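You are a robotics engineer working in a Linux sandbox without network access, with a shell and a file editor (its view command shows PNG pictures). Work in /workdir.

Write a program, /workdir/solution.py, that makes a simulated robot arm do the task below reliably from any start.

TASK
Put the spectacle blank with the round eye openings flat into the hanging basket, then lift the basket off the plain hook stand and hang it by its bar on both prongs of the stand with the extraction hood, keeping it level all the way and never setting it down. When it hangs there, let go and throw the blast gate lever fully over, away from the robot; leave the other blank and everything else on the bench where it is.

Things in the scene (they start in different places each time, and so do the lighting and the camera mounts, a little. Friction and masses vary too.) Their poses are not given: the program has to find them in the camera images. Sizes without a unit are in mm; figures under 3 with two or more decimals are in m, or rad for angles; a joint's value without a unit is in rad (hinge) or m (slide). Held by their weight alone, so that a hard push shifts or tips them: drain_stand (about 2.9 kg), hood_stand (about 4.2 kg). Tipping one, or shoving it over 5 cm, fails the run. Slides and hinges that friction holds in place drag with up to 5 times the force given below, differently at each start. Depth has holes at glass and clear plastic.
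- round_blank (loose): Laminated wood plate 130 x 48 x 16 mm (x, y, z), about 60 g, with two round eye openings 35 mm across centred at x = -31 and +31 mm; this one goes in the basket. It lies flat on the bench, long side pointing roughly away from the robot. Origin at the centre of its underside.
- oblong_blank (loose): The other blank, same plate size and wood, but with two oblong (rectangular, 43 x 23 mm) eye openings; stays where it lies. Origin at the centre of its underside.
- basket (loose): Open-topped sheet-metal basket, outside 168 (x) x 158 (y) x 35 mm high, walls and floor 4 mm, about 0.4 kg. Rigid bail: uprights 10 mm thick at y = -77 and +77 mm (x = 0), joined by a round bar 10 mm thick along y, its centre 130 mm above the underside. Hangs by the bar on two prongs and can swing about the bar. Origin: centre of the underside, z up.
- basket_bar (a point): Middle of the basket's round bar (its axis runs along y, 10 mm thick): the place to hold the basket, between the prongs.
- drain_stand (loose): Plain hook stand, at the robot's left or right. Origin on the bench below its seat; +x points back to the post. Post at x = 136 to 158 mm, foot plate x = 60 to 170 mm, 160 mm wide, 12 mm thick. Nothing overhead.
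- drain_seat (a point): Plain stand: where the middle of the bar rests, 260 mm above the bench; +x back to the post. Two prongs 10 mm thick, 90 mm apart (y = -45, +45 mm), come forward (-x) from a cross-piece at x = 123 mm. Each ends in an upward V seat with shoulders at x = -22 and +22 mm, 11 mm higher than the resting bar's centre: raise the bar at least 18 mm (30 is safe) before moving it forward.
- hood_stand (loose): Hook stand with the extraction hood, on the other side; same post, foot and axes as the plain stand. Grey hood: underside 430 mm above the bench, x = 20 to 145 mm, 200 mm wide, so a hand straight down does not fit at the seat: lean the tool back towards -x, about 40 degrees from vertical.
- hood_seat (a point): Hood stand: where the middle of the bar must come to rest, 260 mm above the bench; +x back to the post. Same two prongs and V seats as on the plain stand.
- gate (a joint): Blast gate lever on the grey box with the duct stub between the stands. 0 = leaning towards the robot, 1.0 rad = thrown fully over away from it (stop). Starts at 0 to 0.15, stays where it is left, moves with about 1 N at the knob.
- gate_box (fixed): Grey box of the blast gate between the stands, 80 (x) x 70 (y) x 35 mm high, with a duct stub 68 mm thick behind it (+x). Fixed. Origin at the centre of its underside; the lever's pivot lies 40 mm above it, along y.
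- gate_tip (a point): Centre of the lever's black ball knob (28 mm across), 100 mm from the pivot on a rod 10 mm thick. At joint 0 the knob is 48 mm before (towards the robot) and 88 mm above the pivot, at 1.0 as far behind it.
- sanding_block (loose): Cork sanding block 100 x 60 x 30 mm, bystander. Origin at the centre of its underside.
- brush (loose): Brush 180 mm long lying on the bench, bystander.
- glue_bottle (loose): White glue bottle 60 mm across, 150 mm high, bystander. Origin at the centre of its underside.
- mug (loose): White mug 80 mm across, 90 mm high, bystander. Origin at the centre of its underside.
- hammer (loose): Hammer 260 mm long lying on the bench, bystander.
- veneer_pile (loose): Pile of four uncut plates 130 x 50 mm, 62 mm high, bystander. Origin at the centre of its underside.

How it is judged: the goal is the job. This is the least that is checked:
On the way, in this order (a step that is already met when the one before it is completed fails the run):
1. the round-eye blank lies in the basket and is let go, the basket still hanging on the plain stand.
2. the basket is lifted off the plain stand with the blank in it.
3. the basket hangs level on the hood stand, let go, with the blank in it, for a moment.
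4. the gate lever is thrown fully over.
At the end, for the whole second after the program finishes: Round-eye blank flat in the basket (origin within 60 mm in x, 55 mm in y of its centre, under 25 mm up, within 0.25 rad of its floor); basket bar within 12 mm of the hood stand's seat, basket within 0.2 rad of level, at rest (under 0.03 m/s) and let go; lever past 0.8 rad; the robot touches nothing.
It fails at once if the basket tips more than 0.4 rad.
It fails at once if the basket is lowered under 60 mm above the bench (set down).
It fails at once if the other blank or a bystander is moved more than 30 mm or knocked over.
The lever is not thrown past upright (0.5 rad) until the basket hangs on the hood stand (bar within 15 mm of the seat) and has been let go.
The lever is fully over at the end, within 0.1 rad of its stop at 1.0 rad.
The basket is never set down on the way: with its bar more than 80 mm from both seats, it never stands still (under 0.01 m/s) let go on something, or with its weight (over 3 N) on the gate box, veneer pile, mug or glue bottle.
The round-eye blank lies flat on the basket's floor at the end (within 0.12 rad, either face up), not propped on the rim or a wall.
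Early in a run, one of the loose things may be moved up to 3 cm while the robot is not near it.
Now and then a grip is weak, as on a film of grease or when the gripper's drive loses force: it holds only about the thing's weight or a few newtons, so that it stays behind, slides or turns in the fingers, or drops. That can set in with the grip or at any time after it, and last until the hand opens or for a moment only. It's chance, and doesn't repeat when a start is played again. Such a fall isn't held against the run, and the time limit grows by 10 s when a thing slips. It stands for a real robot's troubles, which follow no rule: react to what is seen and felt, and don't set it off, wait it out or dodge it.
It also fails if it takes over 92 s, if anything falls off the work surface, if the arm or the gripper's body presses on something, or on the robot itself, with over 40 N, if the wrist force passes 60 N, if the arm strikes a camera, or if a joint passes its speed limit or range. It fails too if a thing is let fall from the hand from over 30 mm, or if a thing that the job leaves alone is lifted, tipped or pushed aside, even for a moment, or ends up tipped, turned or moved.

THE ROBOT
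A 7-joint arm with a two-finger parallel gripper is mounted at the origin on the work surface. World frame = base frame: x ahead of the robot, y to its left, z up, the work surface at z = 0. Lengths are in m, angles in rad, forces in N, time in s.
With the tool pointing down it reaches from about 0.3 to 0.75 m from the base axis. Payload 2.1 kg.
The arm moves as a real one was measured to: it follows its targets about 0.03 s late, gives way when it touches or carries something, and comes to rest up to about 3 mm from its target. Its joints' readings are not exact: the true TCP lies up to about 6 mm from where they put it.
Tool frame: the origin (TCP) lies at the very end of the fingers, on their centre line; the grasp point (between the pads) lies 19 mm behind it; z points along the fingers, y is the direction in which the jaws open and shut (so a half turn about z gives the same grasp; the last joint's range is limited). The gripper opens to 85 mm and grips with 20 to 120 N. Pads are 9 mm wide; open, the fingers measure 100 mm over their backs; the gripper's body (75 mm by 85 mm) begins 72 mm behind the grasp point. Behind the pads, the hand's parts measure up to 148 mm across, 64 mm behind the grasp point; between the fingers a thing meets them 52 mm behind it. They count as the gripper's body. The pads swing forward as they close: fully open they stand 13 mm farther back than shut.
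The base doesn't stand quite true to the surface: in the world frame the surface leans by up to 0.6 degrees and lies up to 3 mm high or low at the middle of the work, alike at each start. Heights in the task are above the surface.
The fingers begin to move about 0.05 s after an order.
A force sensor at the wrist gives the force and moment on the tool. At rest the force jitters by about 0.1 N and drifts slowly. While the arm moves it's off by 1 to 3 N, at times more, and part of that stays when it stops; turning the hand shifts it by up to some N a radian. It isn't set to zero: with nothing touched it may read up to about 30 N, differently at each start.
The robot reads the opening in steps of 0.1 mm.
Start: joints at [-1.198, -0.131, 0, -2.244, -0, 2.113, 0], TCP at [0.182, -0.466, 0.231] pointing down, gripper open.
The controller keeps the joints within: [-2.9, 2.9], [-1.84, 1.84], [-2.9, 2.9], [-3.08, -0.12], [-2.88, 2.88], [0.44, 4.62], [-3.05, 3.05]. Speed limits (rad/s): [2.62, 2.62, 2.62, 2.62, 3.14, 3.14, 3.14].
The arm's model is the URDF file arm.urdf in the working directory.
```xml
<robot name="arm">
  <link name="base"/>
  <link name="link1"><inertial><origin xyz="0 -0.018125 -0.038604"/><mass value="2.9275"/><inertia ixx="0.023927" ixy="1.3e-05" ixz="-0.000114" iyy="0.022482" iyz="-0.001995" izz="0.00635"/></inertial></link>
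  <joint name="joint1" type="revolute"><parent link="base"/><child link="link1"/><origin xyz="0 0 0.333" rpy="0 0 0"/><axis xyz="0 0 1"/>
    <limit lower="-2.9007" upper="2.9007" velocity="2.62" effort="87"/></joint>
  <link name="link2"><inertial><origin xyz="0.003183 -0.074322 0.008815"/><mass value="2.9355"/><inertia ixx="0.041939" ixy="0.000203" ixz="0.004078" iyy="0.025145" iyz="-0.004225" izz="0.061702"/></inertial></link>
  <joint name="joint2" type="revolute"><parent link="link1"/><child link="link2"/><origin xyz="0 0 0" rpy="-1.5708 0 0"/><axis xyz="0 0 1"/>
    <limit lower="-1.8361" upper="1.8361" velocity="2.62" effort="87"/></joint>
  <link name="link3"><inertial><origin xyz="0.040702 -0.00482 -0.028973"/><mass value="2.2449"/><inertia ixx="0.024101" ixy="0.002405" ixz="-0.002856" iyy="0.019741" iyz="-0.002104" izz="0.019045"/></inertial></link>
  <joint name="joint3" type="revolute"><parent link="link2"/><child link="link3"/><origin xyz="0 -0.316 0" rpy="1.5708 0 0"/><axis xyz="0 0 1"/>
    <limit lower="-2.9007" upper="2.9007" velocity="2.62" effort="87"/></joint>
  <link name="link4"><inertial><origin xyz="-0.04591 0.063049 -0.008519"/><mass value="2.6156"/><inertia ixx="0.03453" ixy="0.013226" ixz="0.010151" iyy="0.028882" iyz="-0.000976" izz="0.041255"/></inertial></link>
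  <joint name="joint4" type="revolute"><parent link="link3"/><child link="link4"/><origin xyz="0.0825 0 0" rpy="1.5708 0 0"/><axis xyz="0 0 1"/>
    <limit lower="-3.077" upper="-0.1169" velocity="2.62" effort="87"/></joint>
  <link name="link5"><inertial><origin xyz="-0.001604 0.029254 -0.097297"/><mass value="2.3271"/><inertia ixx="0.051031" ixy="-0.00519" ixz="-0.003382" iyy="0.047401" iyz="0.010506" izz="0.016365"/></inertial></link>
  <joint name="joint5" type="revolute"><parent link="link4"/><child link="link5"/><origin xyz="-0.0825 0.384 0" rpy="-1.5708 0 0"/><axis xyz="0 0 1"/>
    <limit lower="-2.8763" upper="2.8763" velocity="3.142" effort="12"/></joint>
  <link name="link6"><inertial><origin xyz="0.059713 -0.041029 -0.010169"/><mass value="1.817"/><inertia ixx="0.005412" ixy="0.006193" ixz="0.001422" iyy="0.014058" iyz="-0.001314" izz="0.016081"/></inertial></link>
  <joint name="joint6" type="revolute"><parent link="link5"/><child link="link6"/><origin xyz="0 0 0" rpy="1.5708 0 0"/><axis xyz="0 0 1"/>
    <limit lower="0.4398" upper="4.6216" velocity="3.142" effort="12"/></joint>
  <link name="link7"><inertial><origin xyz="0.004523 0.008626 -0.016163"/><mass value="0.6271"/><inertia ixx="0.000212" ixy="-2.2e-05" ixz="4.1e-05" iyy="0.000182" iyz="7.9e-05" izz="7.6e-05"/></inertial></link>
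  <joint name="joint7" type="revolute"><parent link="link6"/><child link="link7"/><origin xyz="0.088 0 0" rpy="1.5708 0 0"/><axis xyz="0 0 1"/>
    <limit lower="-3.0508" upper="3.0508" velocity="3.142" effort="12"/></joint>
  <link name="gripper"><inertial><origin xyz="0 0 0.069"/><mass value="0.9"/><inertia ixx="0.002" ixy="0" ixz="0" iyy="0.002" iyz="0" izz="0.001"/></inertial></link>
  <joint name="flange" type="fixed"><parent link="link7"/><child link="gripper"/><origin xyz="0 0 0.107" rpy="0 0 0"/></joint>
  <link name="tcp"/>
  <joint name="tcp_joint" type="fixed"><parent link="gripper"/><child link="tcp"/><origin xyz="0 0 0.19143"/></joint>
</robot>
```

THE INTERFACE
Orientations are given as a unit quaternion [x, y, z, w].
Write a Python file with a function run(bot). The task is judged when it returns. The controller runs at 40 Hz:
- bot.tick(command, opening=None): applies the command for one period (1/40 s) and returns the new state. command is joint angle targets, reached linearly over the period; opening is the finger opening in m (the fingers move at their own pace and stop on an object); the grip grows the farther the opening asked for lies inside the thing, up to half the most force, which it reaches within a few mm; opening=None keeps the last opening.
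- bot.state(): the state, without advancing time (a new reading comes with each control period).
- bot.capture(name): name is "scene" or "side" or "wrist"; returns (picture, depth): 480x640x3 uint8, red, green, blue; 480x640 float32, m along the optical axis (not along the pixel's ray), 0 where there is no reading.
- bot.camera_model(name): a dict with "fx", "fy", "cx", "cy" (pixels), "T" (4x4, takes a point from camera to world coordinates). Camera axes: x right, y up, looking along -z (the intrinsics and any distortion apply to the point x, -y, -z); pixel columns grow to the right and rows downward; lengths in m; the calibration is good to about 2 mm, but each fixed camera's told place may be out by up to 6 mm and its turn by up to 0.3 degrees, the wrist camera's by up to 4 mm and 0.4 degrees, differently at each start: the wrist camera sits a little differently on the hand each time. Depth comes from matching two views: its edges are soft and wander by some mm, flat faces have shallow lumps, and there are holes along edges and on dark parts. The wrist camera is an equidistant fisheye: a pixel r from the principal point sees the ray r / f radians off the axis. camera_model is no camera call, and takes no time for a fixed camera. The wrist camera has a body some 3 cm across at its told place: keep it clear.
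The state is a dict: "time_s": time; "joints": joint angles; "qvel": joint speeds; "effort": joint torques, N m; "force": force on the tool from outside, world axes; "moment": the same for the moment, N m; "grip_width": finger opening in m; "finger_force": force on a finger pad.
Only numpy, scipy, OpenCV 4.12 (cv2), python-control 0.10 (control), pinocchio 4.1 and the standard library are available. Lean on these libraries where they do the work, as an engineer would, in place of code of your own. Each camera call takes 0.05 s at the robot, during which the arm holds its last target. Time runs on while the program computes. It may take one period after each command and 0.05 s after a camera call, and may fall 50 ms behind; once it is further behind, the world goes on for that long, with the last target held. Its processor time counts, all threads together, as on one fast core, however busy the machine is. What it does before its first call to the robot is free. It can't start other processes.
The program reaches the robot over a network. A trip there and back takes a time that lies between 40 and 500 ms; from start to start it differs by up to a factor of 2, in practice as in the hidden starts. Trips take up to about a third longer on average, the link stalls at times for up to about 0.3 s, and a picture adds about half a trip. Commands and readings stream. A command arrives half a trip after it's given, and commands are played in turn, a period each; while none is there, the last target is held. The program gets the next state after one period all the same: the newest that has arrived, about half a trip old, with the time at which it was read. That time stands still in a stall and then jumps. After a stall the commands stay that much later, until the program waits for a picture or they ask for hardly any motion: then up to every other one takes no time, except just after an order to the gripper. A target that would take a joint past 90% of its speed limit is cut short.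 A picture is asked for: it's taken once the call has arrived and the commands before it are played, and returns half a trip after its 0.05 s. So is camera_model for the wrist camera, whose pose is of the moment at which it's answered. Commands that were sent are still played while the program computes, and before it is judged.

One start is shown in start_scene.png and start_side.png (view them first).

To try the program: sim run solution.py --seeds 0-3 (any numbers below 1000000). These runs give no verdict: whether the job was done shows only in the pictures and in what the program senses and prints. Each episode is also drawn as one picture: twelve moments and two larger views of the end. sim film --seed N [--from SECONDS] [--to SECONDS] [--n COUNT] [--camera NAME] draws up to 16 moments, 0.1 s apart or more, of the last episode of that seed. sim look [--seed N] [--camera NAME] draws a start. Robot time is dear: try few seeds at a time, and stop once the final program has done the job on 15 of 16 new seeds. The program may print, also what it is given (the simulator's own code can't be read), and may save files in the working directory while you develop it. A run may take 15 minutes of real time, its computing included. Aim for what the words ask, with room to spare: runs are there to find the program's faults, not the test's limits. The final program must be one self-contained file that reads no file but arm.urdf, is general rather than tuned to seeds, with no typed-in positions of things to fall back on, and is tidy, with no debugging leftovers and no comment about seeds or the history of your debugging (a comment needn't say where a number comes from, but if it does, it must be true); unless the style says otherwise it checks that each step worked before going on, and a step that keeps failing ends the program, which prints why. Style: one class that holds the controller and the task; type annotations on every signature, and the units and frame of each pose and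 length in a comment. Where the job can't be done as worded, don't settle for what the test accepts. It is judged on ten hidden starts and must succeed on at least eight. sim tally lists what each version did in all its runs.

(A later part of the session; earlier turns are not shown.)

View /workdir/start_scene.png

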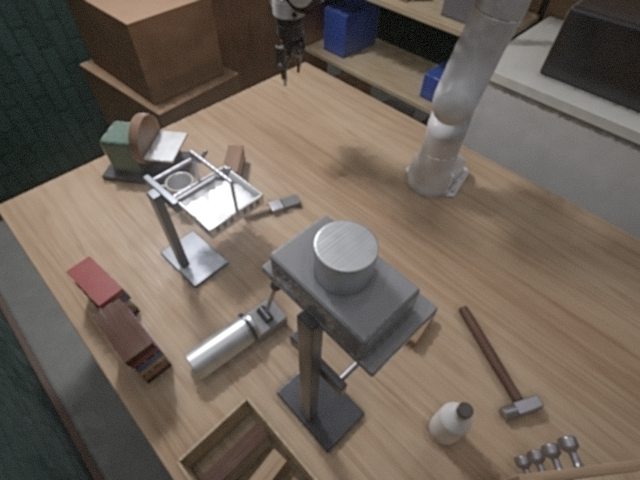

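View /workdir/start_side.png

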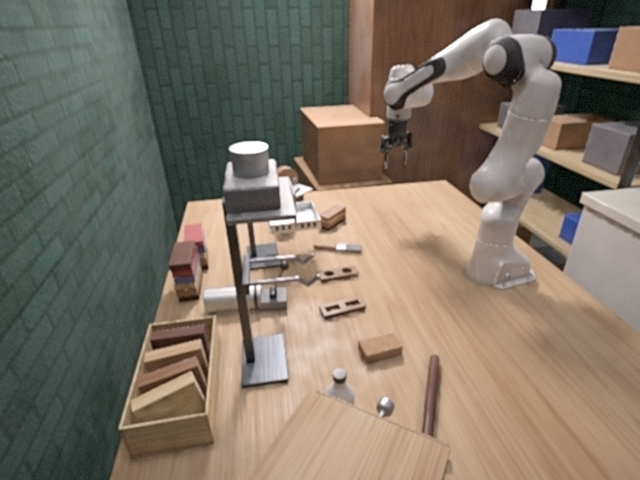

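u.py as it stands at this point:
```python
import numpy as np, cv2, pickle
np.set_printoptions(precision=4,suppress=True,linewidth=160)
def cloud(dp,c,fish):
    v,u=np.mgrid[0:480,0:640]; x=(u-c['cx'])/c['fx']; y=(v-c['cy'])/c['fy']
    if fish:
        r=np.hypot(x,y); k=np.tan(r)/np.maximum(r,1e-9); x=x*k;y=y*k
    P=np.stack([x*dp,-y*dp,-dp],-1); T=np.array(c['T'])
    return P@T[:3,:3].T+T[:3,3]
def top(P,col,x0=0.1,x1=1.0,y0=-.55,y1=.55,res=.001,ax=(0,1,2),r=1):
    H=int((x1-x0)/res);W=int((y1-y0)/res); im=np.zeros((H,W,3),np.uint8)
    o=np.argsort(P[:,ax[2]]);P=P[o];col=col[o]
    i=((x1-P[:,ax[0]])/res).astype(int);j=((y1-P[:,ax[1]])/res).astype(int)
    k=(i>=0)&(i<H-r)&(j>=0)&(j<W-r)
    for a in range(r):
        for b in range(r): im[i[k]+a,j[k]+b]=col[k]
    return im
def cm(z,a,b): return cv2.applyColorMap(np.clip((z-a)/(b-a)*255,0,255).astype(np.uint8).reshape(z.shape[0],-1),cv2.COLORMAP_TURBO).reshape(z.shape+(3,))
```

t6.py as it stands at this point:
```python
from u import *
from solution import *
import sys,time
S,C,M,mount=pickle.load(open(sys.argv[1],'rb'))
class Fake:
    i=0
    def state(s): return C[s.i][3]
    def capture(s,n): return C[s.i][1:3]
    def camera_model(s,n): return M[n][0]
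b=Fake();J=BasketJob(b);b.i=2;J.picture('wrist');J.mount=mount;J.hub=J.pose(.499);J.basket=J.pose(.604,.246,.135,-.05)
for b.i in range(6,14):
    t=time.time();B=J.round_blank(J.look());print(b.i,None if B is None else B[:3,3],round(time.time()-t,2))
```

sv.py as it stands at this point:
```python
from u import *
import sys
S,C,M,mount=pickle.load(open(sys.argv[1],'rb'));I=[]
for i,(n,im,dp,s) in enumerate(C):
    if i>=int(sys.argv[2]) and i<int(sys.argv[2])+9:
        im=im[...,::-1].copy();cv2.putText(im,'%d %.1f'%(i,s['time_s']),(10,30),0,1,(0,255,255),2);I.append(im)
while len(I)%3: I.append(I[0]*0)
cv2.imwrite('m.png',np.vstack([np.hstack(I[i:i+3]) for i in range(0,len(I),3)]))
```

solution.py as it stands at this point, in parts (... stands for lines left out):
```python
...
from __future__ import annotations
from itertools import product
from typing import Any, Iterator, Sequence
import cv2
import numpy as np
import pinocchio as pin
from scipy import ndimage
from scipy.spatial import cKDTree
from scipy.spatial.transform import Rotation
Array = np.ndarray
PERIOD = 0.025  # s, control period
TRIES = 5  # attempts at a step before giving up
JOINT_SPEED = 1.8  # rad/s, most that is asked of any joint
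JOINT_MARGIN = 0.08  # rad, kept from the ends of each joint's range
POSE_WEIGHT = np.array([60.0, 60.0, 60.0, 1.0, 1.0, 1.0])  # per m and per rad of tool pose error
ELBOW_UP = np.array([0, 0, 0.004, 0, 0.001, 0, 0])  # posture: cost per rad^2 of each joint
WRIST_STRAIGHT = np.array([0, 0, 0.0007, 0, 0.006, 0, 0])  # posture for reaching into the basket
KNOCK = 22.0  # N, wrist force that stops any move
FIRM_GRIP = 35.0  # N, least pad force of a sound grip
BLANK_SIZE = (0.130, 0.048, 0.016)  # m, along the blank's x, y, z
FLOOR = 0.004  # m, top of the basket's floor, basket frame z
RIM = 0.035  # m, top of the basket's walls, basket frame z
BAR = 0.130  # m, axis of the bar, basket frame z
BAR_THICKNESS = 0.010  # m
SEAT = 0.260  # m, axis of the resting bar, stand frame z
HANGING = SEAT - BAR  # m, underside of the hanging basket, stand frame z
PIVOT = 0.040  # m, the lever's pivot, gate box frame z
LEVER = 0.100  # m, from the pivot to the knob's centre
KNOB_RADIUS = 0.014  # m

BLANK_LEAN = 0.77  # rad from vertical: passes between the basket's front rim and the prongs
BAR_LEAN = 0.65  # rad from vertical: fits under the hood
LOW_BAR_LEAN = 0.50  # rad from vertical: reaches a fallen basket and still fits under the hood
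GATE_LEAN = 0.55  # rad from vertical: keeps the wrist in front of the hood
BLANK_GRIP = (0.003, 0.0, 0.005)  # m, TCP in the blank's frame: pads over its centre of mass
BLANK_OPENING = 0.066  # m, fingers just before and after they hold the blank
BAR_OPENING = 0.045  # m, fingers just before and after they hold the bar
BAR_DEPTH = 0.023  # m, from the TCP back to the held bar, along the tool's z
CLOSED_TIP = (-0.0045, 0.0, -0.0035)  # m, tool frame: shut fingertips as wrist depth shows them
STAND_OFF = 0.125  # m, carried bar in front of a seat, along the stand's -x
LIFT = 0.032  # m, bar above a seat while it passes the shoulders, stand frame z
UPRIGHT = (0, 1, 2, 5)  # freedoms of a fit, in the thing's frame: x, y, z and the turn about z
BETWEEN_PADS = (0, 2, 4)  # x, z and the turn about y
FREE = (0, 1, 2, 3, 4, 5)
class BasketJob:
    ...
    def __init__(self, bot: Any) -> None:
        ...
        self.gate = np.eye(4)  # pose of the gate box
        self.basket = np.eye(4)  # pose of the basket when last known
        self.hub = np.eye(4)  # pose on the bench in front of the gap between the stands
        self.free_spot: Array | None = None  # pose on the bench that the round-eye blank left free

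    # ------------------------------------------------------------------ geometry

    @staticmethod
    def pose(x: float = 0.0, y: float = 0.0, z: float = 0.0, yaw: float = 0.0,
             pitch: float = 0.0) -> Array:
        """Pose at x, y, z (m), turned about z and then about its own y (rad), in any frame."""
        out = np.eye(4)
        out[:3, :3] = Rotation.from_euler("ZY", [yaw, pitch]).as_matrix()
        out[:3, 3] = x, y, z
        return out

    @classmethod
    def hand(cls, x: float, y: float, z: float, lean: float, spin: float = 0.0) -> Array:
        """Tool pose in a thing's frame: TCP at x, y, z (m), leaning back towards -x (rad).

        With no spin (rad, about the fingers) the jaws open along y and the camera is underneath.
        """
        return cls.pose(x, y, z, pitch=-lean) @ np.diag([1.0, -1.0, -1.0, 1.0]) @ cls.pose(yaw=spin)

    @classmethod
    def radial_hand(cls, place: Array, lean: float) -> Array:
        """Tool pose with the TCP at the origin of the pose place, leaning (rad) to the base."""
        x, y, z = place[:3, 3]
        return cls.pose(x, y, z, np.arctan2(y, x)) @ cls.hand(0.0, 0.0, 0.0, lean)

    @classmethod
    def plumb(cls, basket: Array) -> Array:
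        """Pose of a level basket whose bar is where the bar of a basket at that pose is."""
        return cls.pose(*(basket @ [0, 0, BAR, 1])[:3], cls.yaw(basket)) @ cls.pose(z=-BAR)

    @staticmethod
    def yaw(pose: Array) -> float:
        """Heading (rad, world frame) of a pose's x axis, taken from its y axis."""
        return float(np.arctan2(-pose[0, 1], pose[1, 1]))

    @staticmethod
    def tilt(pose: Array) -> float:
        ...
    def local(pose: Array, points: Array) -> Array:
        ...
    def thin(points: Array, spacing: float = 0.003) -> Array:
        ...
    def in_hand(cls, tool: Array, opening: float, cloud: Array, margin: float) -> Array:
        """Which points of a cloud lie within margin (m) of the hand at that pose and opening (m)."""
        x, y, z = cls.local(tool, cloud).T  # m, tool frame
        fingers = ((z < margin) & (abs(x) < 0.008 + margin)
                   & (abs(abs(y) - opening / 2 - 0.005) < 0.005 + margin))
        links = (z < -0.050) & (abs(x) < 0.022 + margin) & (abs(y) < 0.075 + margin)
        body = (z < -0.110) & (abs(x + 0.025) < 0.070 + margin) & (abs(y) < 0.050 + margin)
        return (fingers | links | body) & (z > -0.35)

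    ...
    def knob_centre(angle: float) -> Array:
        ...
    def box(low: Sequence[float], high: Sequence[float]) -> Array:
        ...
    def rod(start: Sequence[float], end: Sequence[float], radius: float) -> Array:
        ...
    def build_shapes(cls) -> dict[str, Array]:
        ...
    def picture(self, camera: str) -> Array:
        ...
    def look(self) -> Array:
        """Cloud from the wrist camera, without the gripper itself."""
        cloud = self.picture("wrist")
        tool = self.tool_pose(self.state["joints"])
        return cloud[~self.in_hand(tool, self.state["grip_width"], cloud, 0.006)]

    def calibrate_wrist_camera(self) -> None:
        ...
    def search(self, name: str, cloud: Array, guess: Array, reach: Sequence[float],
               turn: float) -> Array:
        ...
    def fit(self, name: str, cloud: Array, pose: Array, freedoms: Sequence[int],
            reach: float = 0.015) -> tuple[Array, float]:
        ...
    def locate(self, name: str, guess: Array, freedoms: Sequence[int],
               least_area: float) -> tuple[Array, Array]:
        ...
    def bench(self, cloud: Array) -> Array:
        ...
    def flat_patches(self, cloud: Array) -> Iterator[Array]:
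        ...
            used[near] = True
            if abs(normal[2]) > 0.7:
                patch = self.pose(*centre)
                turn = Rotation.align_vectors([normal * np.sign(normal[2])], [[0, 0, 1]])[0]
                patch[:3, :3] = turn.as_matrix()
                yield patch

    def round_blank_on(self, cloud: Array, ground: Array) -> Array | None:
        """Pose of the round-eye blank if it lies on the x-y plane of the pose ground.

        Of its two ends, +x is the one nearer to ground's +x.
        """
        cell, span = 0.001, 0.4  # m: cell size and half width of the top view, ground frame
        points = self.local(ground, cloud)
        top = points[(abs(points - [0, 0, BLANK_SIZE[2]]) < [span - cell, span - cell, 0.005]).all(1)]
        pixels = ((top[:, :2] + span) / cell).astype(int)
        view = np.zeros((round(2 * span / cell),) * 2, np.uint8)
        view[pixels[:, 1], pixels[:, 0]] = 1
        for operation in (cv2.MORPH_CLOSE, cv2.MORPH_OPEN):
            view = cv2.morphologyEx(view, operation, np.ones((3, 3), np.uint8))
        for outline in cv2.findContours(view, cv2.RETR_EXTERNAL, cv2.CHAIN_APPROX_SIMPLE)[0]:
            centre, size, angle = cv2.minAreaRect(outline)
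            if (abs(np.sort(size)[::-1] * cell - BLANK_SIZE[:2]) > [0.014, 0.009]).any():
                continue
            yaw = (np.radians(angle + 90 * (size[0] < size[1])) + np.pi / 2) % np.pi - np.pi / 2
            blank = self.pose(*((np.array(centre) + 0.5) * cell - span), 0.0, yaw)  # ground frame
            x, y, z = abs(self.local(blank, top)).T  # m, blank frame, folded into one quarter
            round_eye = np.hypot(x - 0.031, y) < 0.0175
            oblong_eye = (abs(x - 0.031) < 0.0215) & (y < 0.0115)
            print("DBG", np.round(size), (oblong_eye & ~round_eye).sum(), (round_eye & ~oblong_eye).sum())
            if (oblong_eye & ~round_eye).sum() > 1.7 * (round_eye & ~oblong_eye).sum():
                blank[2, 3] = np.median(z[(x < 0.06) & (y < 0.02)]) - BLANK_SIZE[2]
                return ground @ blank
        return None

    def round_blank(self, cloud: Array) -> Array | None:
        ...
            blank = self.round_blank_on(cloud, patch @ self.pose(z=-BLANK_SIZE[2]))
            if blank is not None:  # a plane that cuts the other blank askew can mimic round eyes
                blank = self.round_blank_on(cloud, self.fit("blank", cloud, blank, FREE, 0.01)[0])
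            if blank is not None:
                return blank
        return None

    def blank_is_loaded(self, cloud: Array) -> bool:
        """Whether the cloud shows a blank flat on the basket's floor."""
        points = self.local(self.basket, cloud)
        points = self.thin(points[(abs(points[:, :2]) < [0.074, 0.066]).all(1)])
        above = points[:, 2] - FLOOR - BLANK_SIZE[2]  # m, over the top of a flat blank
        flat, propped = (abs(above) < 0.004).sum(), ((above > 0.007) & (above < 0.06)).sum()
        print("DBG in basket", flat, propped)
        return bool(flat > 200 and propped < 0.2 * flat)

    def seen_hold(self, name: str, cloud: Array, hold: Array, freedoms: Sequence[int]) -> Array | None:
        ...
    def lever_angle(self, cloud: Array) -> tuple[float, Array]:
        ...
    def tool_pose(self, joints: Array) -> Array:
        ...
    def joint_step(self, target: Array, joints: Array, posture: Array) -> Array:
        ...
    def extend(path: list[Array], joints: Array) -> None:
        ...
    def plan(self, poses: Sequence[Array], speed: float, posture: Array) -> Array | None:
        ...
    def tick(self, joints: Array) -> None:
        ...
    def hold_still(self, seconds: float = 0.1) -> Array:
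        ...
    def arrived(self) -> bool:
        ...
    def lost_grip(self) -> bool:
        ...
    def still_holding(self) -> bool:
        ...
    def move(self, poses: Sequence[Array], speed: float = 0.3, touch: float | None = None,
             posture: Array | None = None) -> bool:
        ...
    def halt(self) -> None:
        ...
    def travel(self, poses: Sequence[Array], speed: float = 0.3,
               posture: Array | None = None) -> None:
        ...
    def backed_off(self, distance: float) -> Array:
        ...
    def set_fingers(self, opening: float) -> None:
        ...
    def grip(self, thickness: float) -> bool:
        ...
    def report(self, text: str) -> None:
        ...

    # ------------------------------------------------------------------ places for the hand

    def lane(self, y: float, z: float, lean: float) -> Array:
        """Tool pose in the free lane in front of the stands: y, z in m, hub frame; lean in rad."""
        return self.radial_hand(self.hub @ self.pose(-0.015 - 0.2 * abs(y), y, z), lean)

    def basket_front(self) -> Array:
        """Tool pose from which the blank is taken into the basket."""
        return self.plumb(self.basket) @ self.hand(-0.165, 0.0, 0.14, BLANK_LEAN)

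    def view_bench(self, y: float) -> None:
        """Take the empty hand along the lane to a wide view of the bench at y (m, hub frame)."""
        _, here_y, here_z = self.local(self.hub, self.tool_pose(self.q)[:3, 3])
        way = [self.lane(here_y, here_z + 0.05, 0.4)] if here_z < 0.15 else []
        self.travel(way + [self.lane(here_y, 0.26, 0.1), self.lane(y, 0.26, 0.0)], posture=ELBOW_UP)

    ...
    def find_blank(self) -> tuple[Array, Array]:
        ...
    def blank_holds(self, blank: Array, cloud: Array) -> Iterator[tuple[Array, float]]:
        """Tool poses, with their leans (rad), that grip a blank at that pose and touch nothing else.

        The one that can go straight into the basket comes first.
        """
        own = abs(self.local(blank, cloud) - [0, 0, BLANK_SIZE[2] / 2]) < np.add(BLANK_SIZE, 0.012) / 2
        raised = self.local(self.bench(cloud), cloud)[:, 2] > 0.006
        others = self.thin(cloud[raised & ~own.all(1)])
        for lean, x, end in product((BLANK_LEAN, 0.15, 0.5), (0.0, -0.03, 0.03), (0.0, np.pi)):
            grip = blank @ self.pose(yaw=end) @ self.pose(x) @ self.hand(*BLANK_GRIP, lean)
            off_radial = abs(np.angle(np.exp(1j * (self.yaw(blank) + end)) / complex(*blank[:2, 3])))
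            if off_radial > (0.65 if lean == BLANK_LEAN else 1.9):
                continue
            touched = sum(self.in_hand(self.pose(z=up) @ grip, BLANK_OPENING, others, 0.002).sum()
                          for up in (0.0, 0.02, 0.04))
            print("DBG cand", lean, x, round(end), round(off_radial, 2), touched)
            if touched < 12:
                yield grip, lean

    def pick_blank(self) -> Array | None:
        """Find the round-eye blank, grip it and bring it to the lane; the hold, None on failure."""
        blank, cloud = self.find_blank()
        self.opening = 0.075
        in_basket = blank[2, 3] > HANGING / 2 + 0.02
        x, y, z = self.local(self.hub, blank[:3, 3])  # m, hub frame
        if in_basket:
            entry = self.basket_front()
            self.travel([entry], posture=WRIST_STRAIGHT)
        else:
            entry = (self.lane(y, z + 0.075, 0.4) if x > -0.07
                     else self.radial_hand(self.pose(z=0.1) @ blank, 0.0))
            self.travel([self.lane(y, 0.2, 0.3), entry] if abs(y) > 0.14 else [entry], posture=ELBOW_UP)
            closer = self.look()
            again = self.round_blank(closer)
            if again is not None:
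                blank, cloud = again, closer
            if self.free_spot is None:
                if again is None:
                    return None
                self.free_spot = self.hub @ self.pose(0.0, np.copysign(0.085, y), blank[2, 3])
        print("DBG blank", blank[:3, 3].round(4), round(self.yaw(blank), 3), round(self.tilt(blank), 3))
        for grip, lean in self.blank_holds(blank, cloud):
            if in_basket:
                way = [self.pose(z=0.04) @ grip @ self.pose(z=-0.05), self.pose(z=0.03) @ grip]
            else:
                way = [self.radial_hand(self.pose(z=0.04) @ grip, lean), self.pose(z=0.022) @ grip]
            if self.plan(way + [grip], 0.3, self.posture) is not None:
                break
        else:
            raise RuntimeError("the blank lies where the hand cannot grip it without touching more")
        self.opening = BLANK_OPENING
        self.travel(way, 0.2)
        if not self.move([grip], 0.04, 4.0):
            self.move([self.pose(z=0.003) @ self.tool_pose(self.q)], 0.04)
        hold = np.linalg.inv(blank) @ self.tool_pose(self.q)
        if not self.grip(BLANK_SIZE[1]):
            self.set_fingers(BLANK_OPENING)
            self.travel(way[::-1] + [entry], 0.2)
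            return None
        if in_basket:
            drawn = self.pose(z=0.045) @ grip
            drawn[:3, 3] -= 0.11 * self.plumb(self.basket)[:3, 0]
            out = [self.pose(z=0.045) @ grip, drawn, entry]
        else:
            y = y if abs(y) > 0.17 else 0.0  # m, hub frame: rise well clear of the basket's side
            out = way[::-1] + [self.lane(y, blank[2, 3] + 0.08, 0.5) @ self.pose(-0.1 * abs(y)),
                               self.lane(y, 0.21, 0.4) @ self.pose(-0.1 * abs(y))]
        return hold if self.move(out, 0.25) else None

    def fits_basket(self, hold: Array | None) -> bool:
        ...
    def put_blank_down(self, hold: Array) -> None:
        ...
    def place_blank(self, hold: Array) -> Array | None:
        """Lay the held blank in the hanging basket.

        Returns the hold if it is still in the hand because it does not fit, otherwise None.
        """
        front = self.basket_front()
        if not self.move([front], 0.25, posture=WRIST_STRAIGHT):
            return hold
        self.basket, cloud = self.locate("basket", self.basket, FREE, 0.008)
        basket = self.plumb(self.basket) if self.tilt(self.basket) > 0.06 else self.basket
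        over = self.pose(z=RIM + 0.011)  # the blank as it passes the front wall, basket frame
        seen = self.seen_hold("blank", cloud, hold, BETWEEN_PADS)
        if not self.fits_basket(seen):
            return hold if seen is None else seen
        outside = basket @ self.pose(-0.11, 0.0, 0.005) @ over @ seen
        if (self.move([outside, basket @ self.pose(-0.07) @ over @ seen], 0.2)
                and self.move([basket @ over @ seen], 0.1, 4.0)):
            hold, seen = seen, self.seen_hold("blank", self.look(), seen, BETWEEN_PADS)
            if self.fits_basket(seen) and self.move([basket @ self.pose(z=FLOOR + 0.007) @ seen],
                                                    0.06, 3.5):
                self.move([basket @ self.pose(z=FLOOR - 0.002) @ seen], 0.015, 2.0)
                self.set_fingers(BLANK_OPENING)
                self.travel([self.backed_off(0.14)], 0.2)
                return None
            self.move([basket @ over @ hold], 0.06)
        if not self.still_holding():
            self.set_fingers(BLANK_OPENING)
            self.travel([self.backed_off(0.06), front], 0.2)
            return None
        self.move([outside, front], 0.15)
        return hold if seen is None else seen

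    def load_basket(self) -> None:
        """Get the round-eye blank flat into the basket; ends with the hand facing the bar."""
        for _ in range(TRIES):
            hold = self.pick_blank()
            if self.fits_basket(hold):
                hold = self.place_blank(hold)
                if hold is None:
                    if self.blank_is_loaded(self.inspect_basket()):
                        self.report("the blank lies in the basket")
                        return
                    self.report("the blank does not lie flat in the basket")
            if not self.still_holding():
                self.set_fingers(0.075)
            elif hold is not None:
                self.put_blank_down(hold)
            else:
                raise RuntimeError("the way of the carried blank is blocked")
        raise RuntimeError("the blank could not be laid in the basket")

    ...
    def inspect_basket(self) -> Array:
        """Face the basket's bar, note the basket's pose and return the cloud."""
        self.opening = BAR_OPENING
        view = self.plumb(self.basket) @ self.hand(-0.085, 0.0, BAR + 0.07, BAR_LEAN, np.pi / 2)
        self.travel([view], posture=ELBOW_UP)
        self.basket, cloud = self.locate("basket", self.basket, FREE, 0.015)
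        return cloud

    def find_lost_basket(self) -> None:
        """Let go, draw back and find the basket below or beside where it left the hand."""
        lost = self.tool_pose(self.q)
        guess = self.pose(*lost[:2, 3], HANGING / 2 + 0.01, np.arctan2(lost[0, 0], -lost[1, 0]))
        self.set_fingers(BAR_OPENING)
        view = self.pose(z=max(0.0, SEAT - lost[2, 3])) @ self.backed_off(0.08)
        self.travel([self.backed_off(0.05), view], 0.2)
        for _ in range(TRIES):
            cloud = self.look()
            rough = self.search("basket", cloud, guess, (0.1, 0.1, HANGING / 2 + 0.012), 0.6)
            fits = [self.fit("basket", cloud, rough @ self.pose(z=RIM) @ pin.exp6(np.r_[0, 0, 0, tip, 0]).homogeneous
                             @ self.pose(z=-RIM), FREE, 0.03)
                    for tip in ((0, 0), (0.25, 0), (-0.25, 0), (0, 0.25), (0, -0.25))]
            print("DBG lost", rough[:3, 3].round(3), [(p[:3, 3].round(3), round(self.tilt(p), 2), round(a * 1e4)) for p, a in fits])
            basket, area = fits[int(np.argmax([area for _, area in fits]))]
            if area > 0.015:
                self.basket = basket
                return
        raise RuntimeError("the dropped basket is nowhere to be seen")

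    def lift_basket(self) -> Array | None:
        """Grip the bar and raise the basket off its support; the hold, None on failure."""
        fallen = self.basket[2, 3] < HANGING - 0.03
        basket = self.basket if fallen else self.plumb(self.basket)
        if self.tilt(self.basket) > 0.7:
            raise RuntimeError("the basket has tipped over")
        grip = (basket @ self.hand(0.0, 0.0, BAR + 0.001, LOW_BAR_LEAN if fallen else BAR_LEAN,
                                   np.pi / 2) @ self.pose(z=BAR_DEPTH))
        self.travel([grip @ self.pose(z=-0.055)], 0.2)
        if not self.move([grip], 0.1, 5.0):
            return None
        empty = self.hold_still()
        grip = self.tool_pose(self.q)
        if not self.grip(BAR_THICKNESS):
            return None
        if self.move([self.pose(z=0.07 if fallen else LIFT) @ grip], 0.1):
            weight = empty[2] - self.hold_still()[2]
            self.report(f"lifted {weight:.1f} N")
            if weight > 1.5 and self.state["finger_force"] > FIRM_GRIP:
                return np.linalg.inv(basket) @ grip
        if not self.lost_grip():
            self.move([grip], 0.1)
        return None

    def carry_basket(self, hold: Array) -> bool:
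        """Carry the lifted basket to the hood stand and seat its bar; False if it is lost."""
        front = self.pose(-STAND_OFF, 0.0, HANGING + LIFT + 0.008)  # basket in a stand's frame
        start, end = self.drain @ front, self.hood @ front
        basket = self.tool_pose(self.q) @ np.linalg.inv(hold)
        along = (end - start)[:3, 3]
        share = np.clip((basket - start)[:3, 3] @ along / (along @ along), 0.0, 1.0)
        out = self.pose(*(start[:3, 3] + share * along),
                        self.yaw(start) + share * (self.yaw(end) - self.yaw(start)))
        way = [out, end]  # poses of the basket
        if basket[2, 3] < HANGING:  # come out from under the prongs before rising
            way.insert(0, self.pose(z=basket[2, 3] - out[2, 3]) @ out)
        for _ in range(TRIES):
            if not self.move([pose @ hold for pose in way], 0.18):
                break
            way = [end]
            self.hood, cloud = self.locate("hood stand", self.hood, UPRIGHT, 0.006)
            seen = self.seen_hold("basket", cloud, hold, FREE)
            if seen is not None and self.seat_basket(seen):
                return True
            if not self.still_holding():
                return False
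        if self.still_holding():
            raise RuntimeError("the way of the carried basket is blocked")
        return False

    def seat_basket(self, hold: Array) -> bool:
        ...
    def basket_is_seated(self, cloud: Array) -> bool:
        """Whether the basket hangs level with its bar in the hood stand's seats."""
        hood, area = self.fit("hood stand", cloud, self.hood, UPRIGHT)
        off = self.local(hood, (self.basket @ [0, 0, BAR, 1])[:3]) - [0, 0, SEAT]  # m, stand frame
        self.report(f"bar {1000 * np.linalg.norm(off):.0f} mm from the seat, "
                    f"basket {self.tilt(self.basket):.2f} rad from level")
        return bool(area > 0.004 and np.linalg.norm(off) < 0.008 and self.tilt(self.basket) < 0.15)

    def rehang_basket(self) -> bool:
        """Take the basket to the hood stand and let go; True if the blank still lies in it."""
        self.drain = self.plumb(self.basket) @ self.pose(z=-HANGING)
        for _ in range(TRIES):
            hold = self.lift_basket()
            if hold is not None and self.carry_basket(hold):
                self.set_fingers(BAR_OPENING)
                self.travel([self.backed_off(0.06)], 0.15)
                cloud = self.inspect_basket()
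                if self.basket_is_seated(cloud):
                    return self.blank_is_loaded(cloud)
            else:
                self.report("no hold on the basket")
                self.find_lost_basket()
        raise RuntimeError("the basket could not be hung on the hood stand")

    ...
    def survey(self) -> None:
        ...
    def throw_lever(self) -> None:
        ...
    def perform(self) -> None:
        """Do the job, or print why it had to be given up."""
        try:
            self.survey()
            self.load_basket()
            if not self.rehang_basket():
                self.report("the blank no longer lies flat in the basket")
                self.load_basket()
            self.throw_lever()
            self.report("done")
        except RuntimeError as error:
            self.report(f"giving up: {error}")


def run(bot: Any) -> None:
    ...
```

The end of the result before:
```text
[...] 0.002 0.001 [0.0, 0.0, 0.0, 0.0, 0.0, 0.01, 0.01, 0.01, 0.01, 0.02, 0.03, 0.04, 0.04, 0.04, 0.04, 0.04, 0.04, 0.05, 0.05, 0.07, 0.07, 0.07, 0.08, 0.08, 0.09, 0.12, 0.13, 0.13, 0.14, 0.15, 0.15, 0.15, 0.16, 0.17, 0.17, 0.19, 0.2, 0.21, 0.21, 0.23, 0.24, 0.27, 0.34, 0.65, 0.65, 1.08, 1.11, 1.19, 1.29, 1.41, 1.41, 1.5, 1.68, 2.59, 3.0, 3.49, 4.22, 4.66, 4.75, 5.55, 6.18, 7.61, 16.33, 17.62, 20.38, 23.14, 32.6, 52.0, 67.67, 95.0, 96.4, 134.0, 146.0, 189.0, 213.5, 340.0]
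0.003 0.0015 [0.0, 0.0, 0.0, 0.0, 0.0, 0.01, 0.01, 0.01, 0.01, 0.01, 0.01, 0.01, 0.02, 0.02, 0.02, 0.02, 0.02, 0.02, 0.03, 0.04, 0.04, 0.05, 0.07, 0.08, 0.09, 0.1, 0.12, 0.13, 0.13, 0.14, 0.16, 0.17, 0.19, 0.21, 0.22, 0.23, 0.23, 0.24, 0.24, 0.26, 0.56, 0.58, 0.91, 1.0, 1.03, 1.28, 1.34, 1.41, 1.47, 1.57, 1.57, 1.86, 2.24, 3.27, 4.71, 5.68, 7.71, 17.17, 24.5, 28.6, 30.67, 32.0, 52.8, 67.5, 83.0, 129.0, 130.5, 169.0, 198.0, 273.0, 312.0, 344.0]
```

```bash
cd /workdir; python3 - <<'E'
s=open('solution.py').read()
def rep(a,b):
    global s
    assert s.count(a)==1,a
    s=s.replace(a,b)
def span(a,b,new):
    global s
    i=s.index(a);j=s.index(b,i);s=s[:i]+new+s[j:]
span("    def round_blank_on","        cell, span =",'''    def blanks_on(self, cloud: Array, ground: Array) -> Iterator[tuple[Array, bool]]:
        """Pose of each blank on the x-y plane of the pose ground, and whether its eyes are round.

        Of its two ends, +x is the one nearer to ground's +x.
        """
''')
span("            round_eye = np.hypot","    def blank_is_loaded",'''            level = np.median(z[(x < 0.06) & (y < 0.02)])  # m, its top face, ground frame
            blank[2, 3] = level - BLANK_SIZE[2]
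            # Wood in the corners of an oblong eye means round; at a round eye's sides, oblong.
            on_top, from_eye = abs(z - level) < 0.002, np.hypot(x - 0.031, y)
            corners = on_top & (abs(x - 0.031) < 0.0205) & (y < 0.0105) & (from_eye > 0.0185)
            sides = on_top & (from_eye < 0.0165) & (y > 0.0125)
            print("DBG", np.round(size), corners.sum(), sides.sum())
            yield ground @ blank, bool(corners.sum() > sides.sum() + 10)

    def round_blank(self, cloud: Array) -> Array | None:
        """Pose of the round-eye blank, flat on the bench or propped on something; None if unseen."""
        bench = self.bench(cloud)
        for blank, is_round in list(self.blanks_on(cloud, bench)):
            if is_round:
                return blank
            cloud = cloud[~self.on_blank(blank, cloud)]
        x, y, z = self.local(bench, cloud).T  # m, hub frame
        cloud = cloud[(abs(x) < 0.3) & (abs(y) < 0.42) & (z > 0.008) & (z < 0.23)]
        to_basket = cKDTree(self.shapes["basket"][:, :3], balanced_tree=False).query(
            self.local(self.basket, cloud), distance_upper_bound=0.004)[0]
        cloud = cloud[np.isinf(to_basket)]
        for patch in self.flat_patches(cloud) if len(cloud) > 100 else ():
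            for rough, _ in self.blanks_on(cloud, patch @ self.pose(z=-BLANK_SIZE[2])):
                # The eyes are judged on the fitted plane: one that cuts askew distorts them.
                fitted = self.fit("blank", cloud, rough, FREE, 0.01)[0]
                for blank, is_round in self.blanks_on(cloud, fitted):
                    if is_round:
                        return blank
        return None

''')
rep('''    @staticmethod
    def knob_centre''','''    @classmethod
    def on_blank(cls, blank: Array, cloud: Array) -> Array:
        """Which points of a cloud lie within 6 mm of a blank at that pose."""
        points = cls.local(blank, cloud) - [0, 0, BLANK_SIZE[2] / 2]
        return (abs(points) < np.divide(BLANK_SIZE, 2) + 0.006).all(1)

    @staticmethod
    def knob_centre''')
span("        own = abs(self.local(blank","        for lean, x, end",'''        raised = self.local(self.bench(cloud), cloud)[:, 2] > 0.006
        others = self.thin(cloud[raised & ~self.on_blank(blank, cloud)])
''')
rep('''            entry = self.basket_front()
            self.travel([entry], posture=WRIST_STRAIGHT)
''','''            entry = self.plumb(self.basket) @ self.hand(-0.15, 0.0, 0.14, 0.5)
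            self.travel([entry], posture=ELBOW_UP)
''')
span("    def basket_front","    def view_bench","")
rep("front = self.basket_front()","front = self.plumb(self.basket) @ self.hand(-0.165, 0.0, 0.14, BLANK_LEAN)")
span("        links = (z < -0.050)","        return (fingers",'''        spread = np.minimum(opening / 2 + 0.012 + 0.7 * (-0.050 - z), 0.060 + opening / 6)
        links = (z < -0.050) & (z > -0.130) & (abs(x) < 0.020 + margin) & (abs(y) < spread + margin)
        body = (z < -0.110) & (np.hypot(x, y) < 0.045 + margin)
        camera = np.linalg.norm([x + 0.077, y + 0.020, z + 0.171], axis=0) < 0.025 + margin
''')
rep("(fingers | links | body) & (z > -0.35)","(fingers | links | body | camera) & (z > -0.35)")
rep("return cloud[~self.in_hand(tool, self.state[\"grip_width\"], cloud, 0.006)]","""cloud = cloud[self.local(tool, cloud)[:, 2] > -0.055]  # nothing else comes this near
        return cloud[~self.in_hand(tool, self.state["grip_width"], cloud, 0.006)]""")
span("    def find_lost_basket","        if not self.move([grip], 0.1, 5.0):",'''    def find_lost_basket(self) -> Array:
        """Let go, draw back and note the basket's pose near where it was lost; returns the cloud."""
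        lost = self.tool_pose(self.q)
        guess = self.pose(*lost[:2, 3], HANGING / 2 + 0.01, np.arctan2(lost[0, 0], -lost[1, 0]))
        self.set_fingers(BAR_OPENING)
        way = [self.backed_off(0.08)]
        if lost[2, 3] < SEAT - 0.05:
            way.append(self.pose(z=0.1) @ self.backed_off(0.11))
        self.travel(way, 0.2)
        for _ in range(TRIES):
            cloud = self.look()
            rough = self.search("basket", cloud, guess, (0.12, 0.12, HANGING / 2 + 0.012), 0.6)
            basket, area = self.fit("basket", cloud, rough, FREE, 0.04)
            basket, area = self.fit("basket", cloud, basket, FREE)
            print("DBG lost", rough[:3, 3].round(3), basket[:3, 3].round(3), round(self.tilt(basket), 2), round(area * 1e4))
            if area > 0.02:
                self.basket = basket
                return cloud
        raise RuntimeError("the dropped basket is nowhere to be seen")

    def fallen_bar_grip(self, cloud: Array) -> Array:
        """Tool pose on the bar of the fallen basket that keeps the hand off the stands."""
        stands = [self.local(np.linalg.inv(stand), self.shapes[name][::5, :3])
                  for stand, name in ((self.drain, "hood stand"), (self.hood, "stand with hood"))]
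        others = self.thin(np.vstack(stands + [cloud[self.local(self.basket, cloud)[:, 2] > BAR + 0.02]]))
        for swing, lean in product((0.0, 0.2, -0.2, 0.35, -0.35), FALLEN_BAR_LEANS):
            hold = (self.hand(0.0, 0.0, BAR, lean, np.pi / 2) @ self.pose(pitch=swing)
                    @ self.pose(z=BAR_DEPTH))
            way = [self.basket @ hold @ self.pose(z=-back) for back in np.linspace(0.1, 0.0, 6)]
            if (all(self.in_hand(tool, BAR_OPENING, others, 0.003).sum() < 3 for tool in way)
                    and self.plan(way, 0.3, self.posture) is not None):
                print("DBG fallen grip", swing, lean)
                return way[-1]
        raise RuntimeError("the fallen basket lies where the hand cannot reach its bar")

    def lift_basket(self, cloud: Array) -> Array | None:
        """Grip the bar and raise the basket off its support; the hold, None on failure."""
        if self.tilt(self.basket) > 0.7:
            raise RuntimeError("the basket has tipped over")
        if self.basket[2, 3] < HANGING - 0.03:  # fallen: in and out along the fingers
            basket, grip = self.basket, self.fallen_bar_grip(cloud)
            before = grip @ self.pose(z=-0.1)
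            raised = [self.pose(z=0.008) @ grip @ self.pose(z=-0.01), self.pose(z=0.015) @ before]
        else:
            basket = self.plumb(self.basket)
            grip = basket @ self.hand(0.0, 0.0, BAR + 0.001, BAR_LEAN, np.pi / 2) @ self.pose(z=BAR_DEPTH)
            before, raised = grip @ self.pose(z=-0.055), [self.pose(z=LIFT) @ grip]
        self.travel([before], 0.2)
''')
rep("self.move([self.pose(z=0.07 if fallen else LIFT) @ grip], 0.1)","self.move(raised, 0.1)")
rep("LOW_BAR_LEAN = 0.50  # rad from vertical: reaches a fallen basket and still fits under the hood","FALLEN_BAR_LEANS = (0.65, 0.50, 0.80, 0.95)  # rad from the basket's z, tried in turn")
rep("way.insert(0, self.pose(z=basket[2, 3] - out[2, 3]) @ out)","way.insert(0, self.pose(z=max(basket[2, 3], 0.09) - out[2, 3]) @ out)")
rep("def rehang_basket(self) -> bool:","def rehang_basket(self, cloud: Array) -> bool:")
rep("hold = self.lift_basket()","hold = self.lift_basket(cloud)")
rep("                self.find_lost_basket()","                cloud = self.find_lost_basket()")
rep('''def load_basket(self) -> None:
        """Get the round-eye blank flat into the basket; ends with the hand facing the bar."""''','''def load_basket(self) -> Array:
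        """Get the round-eye blank flat into the basket; returns the cloud that shows it there."""''')
rep('''                    if self.blank_is_loaded(self.inspect_basket()):
                        self.report("the blank lies in the basket")
                        return
''','''                    cloud = self.inspect_basket()
                    if self.blank_is_loaded(cloud):
                        self.report("the blank lies in the basket")
                        return cloud
''')
rep('''            self.load_basket()
            if not self.rehang_basket():''','''            if not self.rehang_basket(self.load_basket()):''')
open('solution.py','w').write(s)
E
cat > t8.py <<'E'
from u import *
from solution import *
import solution,collections,io,contextlib
class Fake:
    def state(s): return {'joints':np.array([-1.198,-.131,0,-2.244,0,2.113,0]),'force':np.zeros(3)}
J=BasketJob(Fake());P=J.pose;H=J.hand;rng=np.random.default_rng(0);U=rng.uniform;q0=J.q.copy();cnt=collections.Counter();mx=[]
def go(ps,po=ELBOW_UP):
    p=J.plan(ps,.25,po)
    if p is None: raise KeyError
    J.q=p[-1];J.posture=po;return p
for i in range(150):
    s=rng.choice([-1,1]);J.drain=P(U(.59,.66),s*U(.22,.27),0,U(-.15,.15));J.hood=P(U(.59,.66),-s*U(.22,.27),0,U(-.15,.15))
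    st=J.drain if i%2 else J.hood;x=U(-.14,-.02);J.basket=st@P(x,U(-.04,.04),.02,U(-.2,.2),U(-.1,.25))
    J.q=q0;J.posture=ELBOW_UP;go([J.hand(.4,0,.25,0),J.hand(.5,0,.3,.4,.7),st@H(x-.06,0,.35,.65,np.pi/2)]);stage='grip'
    try:
        with contextlib.redirect_stdout(io.StringIO()) as o: g=J.fallen_bar_grip(np.zeros((1,3)))
        key=o.getvalue()[16:].strip();hold=np.linalg.inv(J.basket)@g;stage='in';go([g@P(z=-.1),g,g@P(z=-.1)])
        stage='carry';p=go([st@P(-.125,0,.09)@hold,st@P(-.125,0,.17)@hold,J.hood@P(-.125,0,.17)@hold]);t=max(J.tilt(J.tool_pose(q)@np.linalg.inv(hold)) for q in p[20:])
        stage='seat';go([J.hood@P(0,0,.16)@hold,J.hood@P(0,0,.13)@hold]);stage='back';go([J.hood@H(-.085,0,.33,.65,np.pi/2)]);stage='gate';go([J.hand(.5,0,.27,.5,.78),J.hand(.62,0,.19,.55),J.hand(.75,0,.12,.55)])
        cnt[key]+=1;mx.append([t,*abs(J.q)])
    except (KeyError,RuntimeError): cnt['fail '+stage+(' x>-.05' if x>-.05 else '')+(' '+key if stage!='grip' else '')]+=1
print(cnt,np.max(mx,0))
E
cat > t9.py <<'E'
exec(open('t8.py').read().split('for i in range')[0]);R=[]
for i in range(200):
    s=rng.choice([-1,1]);D=P(U(.58,.68),s*U(.20,.29),0.005,U(-.17,.17));Hd=P(U(.58,.68),-s*U(.20,.29),0.005,U(-.17,.17));G=P(U(.66,.73),U(-.04,.04),0,U(-.25,.25))
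    B=P(U(.46,.57),rng.choice([-1,1])*U(.03,.13),0,U(-.32,.32));m=(D+Hd)/2;J.hub=hub=P(m[0,3],m[1,3],0,np.arctan2(m[1,3],m[0,3]))@P(-.125)
    J.q=q0;J.posture=ELBOW_UP;h=np.pi/2;g=B@H(*BLANK_GRIP,.77);way=[J.radial_hand(P(z=.04)@g,.77),P(z=.022)@g];W=WRIST_STRAIGHT;E=ELBOW_UP
    seq=[([hub@H(-.12,0,.25,0),J.lane(0,.2,.25)],E),([J.lane(B[1,3],.078,.4)],E),(way+[g],E),(way[::-1]+[J.lane(0,.08,.5),J.lane(0,.21,.4)],E),([D@H(-.165,0,.27,.77)],W),([D@H(-.11,0,.186,.77),D@H(0,0,.181,.77),D@H(0,0,.139,.77),D@H(-.098,0,.24,.77)],W),([D@H(-.085,0,.33,.65,h)],E),([D@H(.014,0,.243,.65,h)],E),([D@H(.014,0,.275,.65,h),D@H(-.111,0,.283,.65,h),Hd@H(-.111,0,.283,.65,h)],E),([Hd@H(.014,0,.275,.65,h),Hd@H(.014,0,.24,.65,h),Hd@H(-.085,0,.33,.65,h)],E),([hub@H(0,0,.27,.5,h/2),J.radial_hand(G@P(-.07,0,.19),.55),J.radial_hand(G@P(.05,0,.11),.55)],E)]
    r=[]
    for k,(ps,po) in enumerate(seq):
        try: p=go(ps,po)
        except KeyError: print('fail',k,D[:2,3],J.yaw(D),Hd[:2,3],J.yaw(Hd),B[:2,3],J.yaw(B),hub[0,3]);break
        r.append([len(p)*.025,np.linalg.norm(pin.log3(J.tool_pose(J.q)[:3,:3].T@ps[-1][:3,:3])),*abs(p).max(0)])
    else: R.append(r)
print(np.max(R,0).round(2))
E
export OMP_NUM_THREADS=1; python3 t8.py > o1 & python3 t9.py > o2; wait; cat o1 o2;sed -i 's/^b=Fake.*/b=Fake();J=BasketJob(b);b.i=2;J.picture("wrist");J.mount=mount;J.hub=J.pose(.499);J.basket=J.pose(.6356,-.2536,.1345,-.034,.045)/; s/range(6,14)/range(3,15)/' t6.py; python3 t6.py data/dropb6.pkl
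```

```text
Counter({'0.0 0.65': 128, '0.0 0.95': 10, '0.0 0.8': 6, '-0.2 0.65': 1, '0.35 0.8': 1, '0.2 0.95': 1, '0.35 0.95': 1, 'fail carry 0.0 0.65': 1, '0.2 0.65': 1}) [0.2349 2.5534 1.6917 1.2366 2.0049 1.0316 4.5427 2.5155]
[[3.2  0.   1.2  0.75 0.   2.73 0.   2.54 0.14]
 [1.28 0.   0.33 0.45 0.   2.96 0.02 3.22 0.02]
 [2.3  0.   0.75 0.63 0.07 2.98 0.92 4.23 0.23]
 [2.75 0.   0.75 0.63 0.07 2.99 0.92 4.23 0.23]
 [2.   0.03 0.55 0.79 1.22 3.   0.45 3.12 1.07]
 [3.5  0.   2.12 0.79 2.42 3.   0.34 3.5  1.08]
 [2.82 0.   0.99 0.63 1.53 2.89 0.76 3.24 2.86]
 [1.1  0.   0.63 0.53 0.1  2.63 0.85 2.98 2.91]
 [3.53 0.   0.63 0.69 0.14 2.88 0.85 2.98 2.97]
 [1.78 0.   0.63 0.51 0.14 2.72 0.82 2.94 2.97]
 [3.85 0.   0.63 0.66 0.1  2.81 0.7  3.11 2.84]]
DBG [ 51. 131.] 1 181
DBG [133.  53.] 229 12
3 [ 0.4922 -0.1006  0.0033] 0.29
DBG [ 50. 131.] 12 308
DBG [131.  50.] 567 2
4 [ 0.4883 -0.0996  0.0026] 0.13
DBG [ 53. 131.] 13 85
DBG [ 43. 133.] 138 97
5 [ 0.4847 -0.2745  0.0079] 0.14
DBG [ 42. 128.] 96 80
DBG [ 50. 132.] 157 44
DBG [ 50. 134.] 135 28
6 [ 0.5799 -0.2556  0.1567] 0.2
DBG [ 49. 133.] 163 4
DBG [ 49. 135.] 122 21
7 [ 0.5805 -0.2549  0.1565] 0.19
DBG [ 54. 130.] 11 64
8 None 0.23
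DBG [ 53. 129.] 5 101
9 None 0.39
DBG [ 51. 131.] 0 175
10 None 0.4
DBG [ 51. 132.] 6 147
DBG [ 43. 117.] 51 45
11 None 0.31
DBG [ 55. 132.] 5 69
DBG [ 48. 130.] 146 0
DBG [131.  47.] 148 0
12 [ 0.5779 -0.2538  0.1567] 0.32
DBG [ 55. 131.] 17 70
DBG [ 44. 132.] 136 80
13 [ 0.4895 -0.2742  0.0118] 0.19
14 None 0.35
```

```bash
cd /workdir; python3 - <<'E'
s=open('solution.py').read()
a=s.index("            x, y, z = abs(self.local(blank, top)).T");b=s.index("            level = np.median")
s=s[:a]+'''            rows, columns = np.rint((blank[:2, :2] @ grid + blank[:2, 3:] + span) / cell)[::-1]
            wood = ndimage.map_coordinates(view, [rows, columns], order=0)
            print("DBG fill", wood[frame].mean().round(2), wood[eyes].mean().round(2))
            if wood[frame].mean() < 0.75 or wood[eyes].mean() > 0.35:
                continue
'''+s[a:]
s=s.replace("        for outline in cv2.findC",'''        grid = np.mgrid[-0.062:0.063:0.002, -0.022:0.023:0.002].reshape(2, -1)  # m, blank frame
        along, across = abs(abs(grid[0]) - 0.031), abs(grid[1])  # m, from the centre of an eye
        eyes, frame = np.hypot(along, across) < 0.009, (along > 0.023) | (across > 0.019)
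        for outline in cv2.findC''')
open('solution.py','w').write(s)
E
export OMP_NUM_THREADS=1; python3 t6.py data/dropb6.pkl;  python3 t6.py data/r_66490.pkl 2>&1| head -24;  python3 t6.py data/dropb5.pkl | head -40
```

```text
DBG fill 0.99 0.0
DBG [ 51. 131.] 1 181
DBG fill 1.0 0.0
DBG [133.  53.] 229 12
3 [ 0.4922 -0.1006  0.0033] 0.32
DBG fill 0.88 0.0
DBG [ 50. 131.] 12 308
DBG fill 1.0 0.0
DBG [131.  50.] 567 2
4 [ 0.4883 -0.0996  0.0026] 0.19
DBG fill 0.86 0.01
DBG [ 53. 131.] 13 85
DBG fill 0.36 0.98
DBG fill 0.35 0.9
5 None 0.3
DBG fill 0.49 0.93
DBG fill 0.88 0.0
DBG [ 50. 132.] 157 44
DBG fill 0.98 0.0
DBG [ 50. 134.] 135 28
6 [ 0.5799 -0.2556  0.1567] 0.26
DBG fill 0.99 0.0
DBG [ 49. 133.] 163 4
DBG fill 0.98 0.0
DBG [ 49. 135.] 122 21
7 [ 0.5805 -0.2549  0.1565] 0.26
DBG fill 0.93 0.02
DBG [ 54. 130.] 11 64
8 None 0.29
DBG fill 0.98 0.0
DBG [ 53. 129.] 5 101
9 None 0.34
DBG fill 1.0 0.0
DBG [ 51. 131.] 0 175
10 None 0.35
DBG fill 1.0 0.0
DBG [ 51. 132.] 6 147
DBG fill 0.38 0.89
11 None 0.28
DBG fill 0.92 0.0
DBG [ 55. 132.] 5 69
DBG fill 0.72 0.0
DBG fill 0.71 0.0
12 None 0.18
DBG fill 0.81 0.0
DBG [ 55. 131.] 17 70
DBG fill 0.37 0.98
DBG fill 0.34 0.96
13 None 0.22
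14 None 0.19
DBG fill 0.99 0.0
DBG [131.  51.] 9 210
DBG fill 1.0 0.0
DBG [ 50. 133.] 203 2
3 [ 0.5469 -0.0656  0.003 ] 0.2
DBG fill 0.99 0.0
DBG [134.  52.] 35 278
DBG fill 0.99 0.0
DBG [ 49. 133.] 285 2
4 [ 0.5455 -0.0643  0.0021] 0.18
DBG fill 0.97 0.0
DBG [132.  53.] 14 95
DBG fill 0.34 0.93
DBG fill 0.32 0.62
5 None 0.39
DBG fill 0.99 0.0
DBG [132.  48.] 482 4
6 [ 0.4756 -0.1521 -0.0002] 0.16
DBG fill 0.96 0.0
DBG [132.  52.] 17 81
DBG fill 0.27 0.95
7 None 0.27
DBG fill 0.7 0.0
8 None 0.22
DBG fill 0.96 0.0
DBG [135.  51.] 162 30
DBG fill 0.98 0.0
DBG [ 52. 135.] 33 179
3 [0.532  0.0995 0.0032] 0.16
DBG fill 1.0 0.0
DBG [132.  50.] 308 2
DBG fill 1.0 0.0
DBG [ 51. 131.] 5 226
4 [0.5295 0.1004 0.0032] 0.13
DBG fill 0.92 0.0
DBG [ 51. 133.] 5 64
DBG fill 0.96 0.0
DBG [ 47. 132.] 395 6
DBG fill 0.97 0.0
DBG [131.  46.] 355 7
5 [0.436  0.244  0.1613] 0.17
DBG fill 0.94 0.0
DBG [ 52. 131.] 9 71
6 None 0.25
DBG fill 0.97 0.0
DBG [132.  51.] 170 0
DBG fill 0.98 0.0
DBG [ 54. 133.] 15 77
7 [ 0.254   0.2403 -0.0019] 0.1
DBG fill 1.0 0.0
DBG [133.  49.] 461 1
8 [ 0.2524  0.2415 -0.    ] 0.1
DBG fill 0.98 0.0
DBG [134.  51.] 230 9
DBG fill 0.99 0.0
DBG [ 50. 134.] 18 192
9 [0.4993 0.0847 0.0024] 0.13
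DBG fill 0.99 0.0
DBG [132.  49.] 465 5
DBG fill 0.99 0.0
DBG [ 51. 133.] 20 216
10 [0.4969 0.0862 0.0027] 0.14
DBG fill 0.85 0.0
DBG [ 52. 131.] 9 56
```

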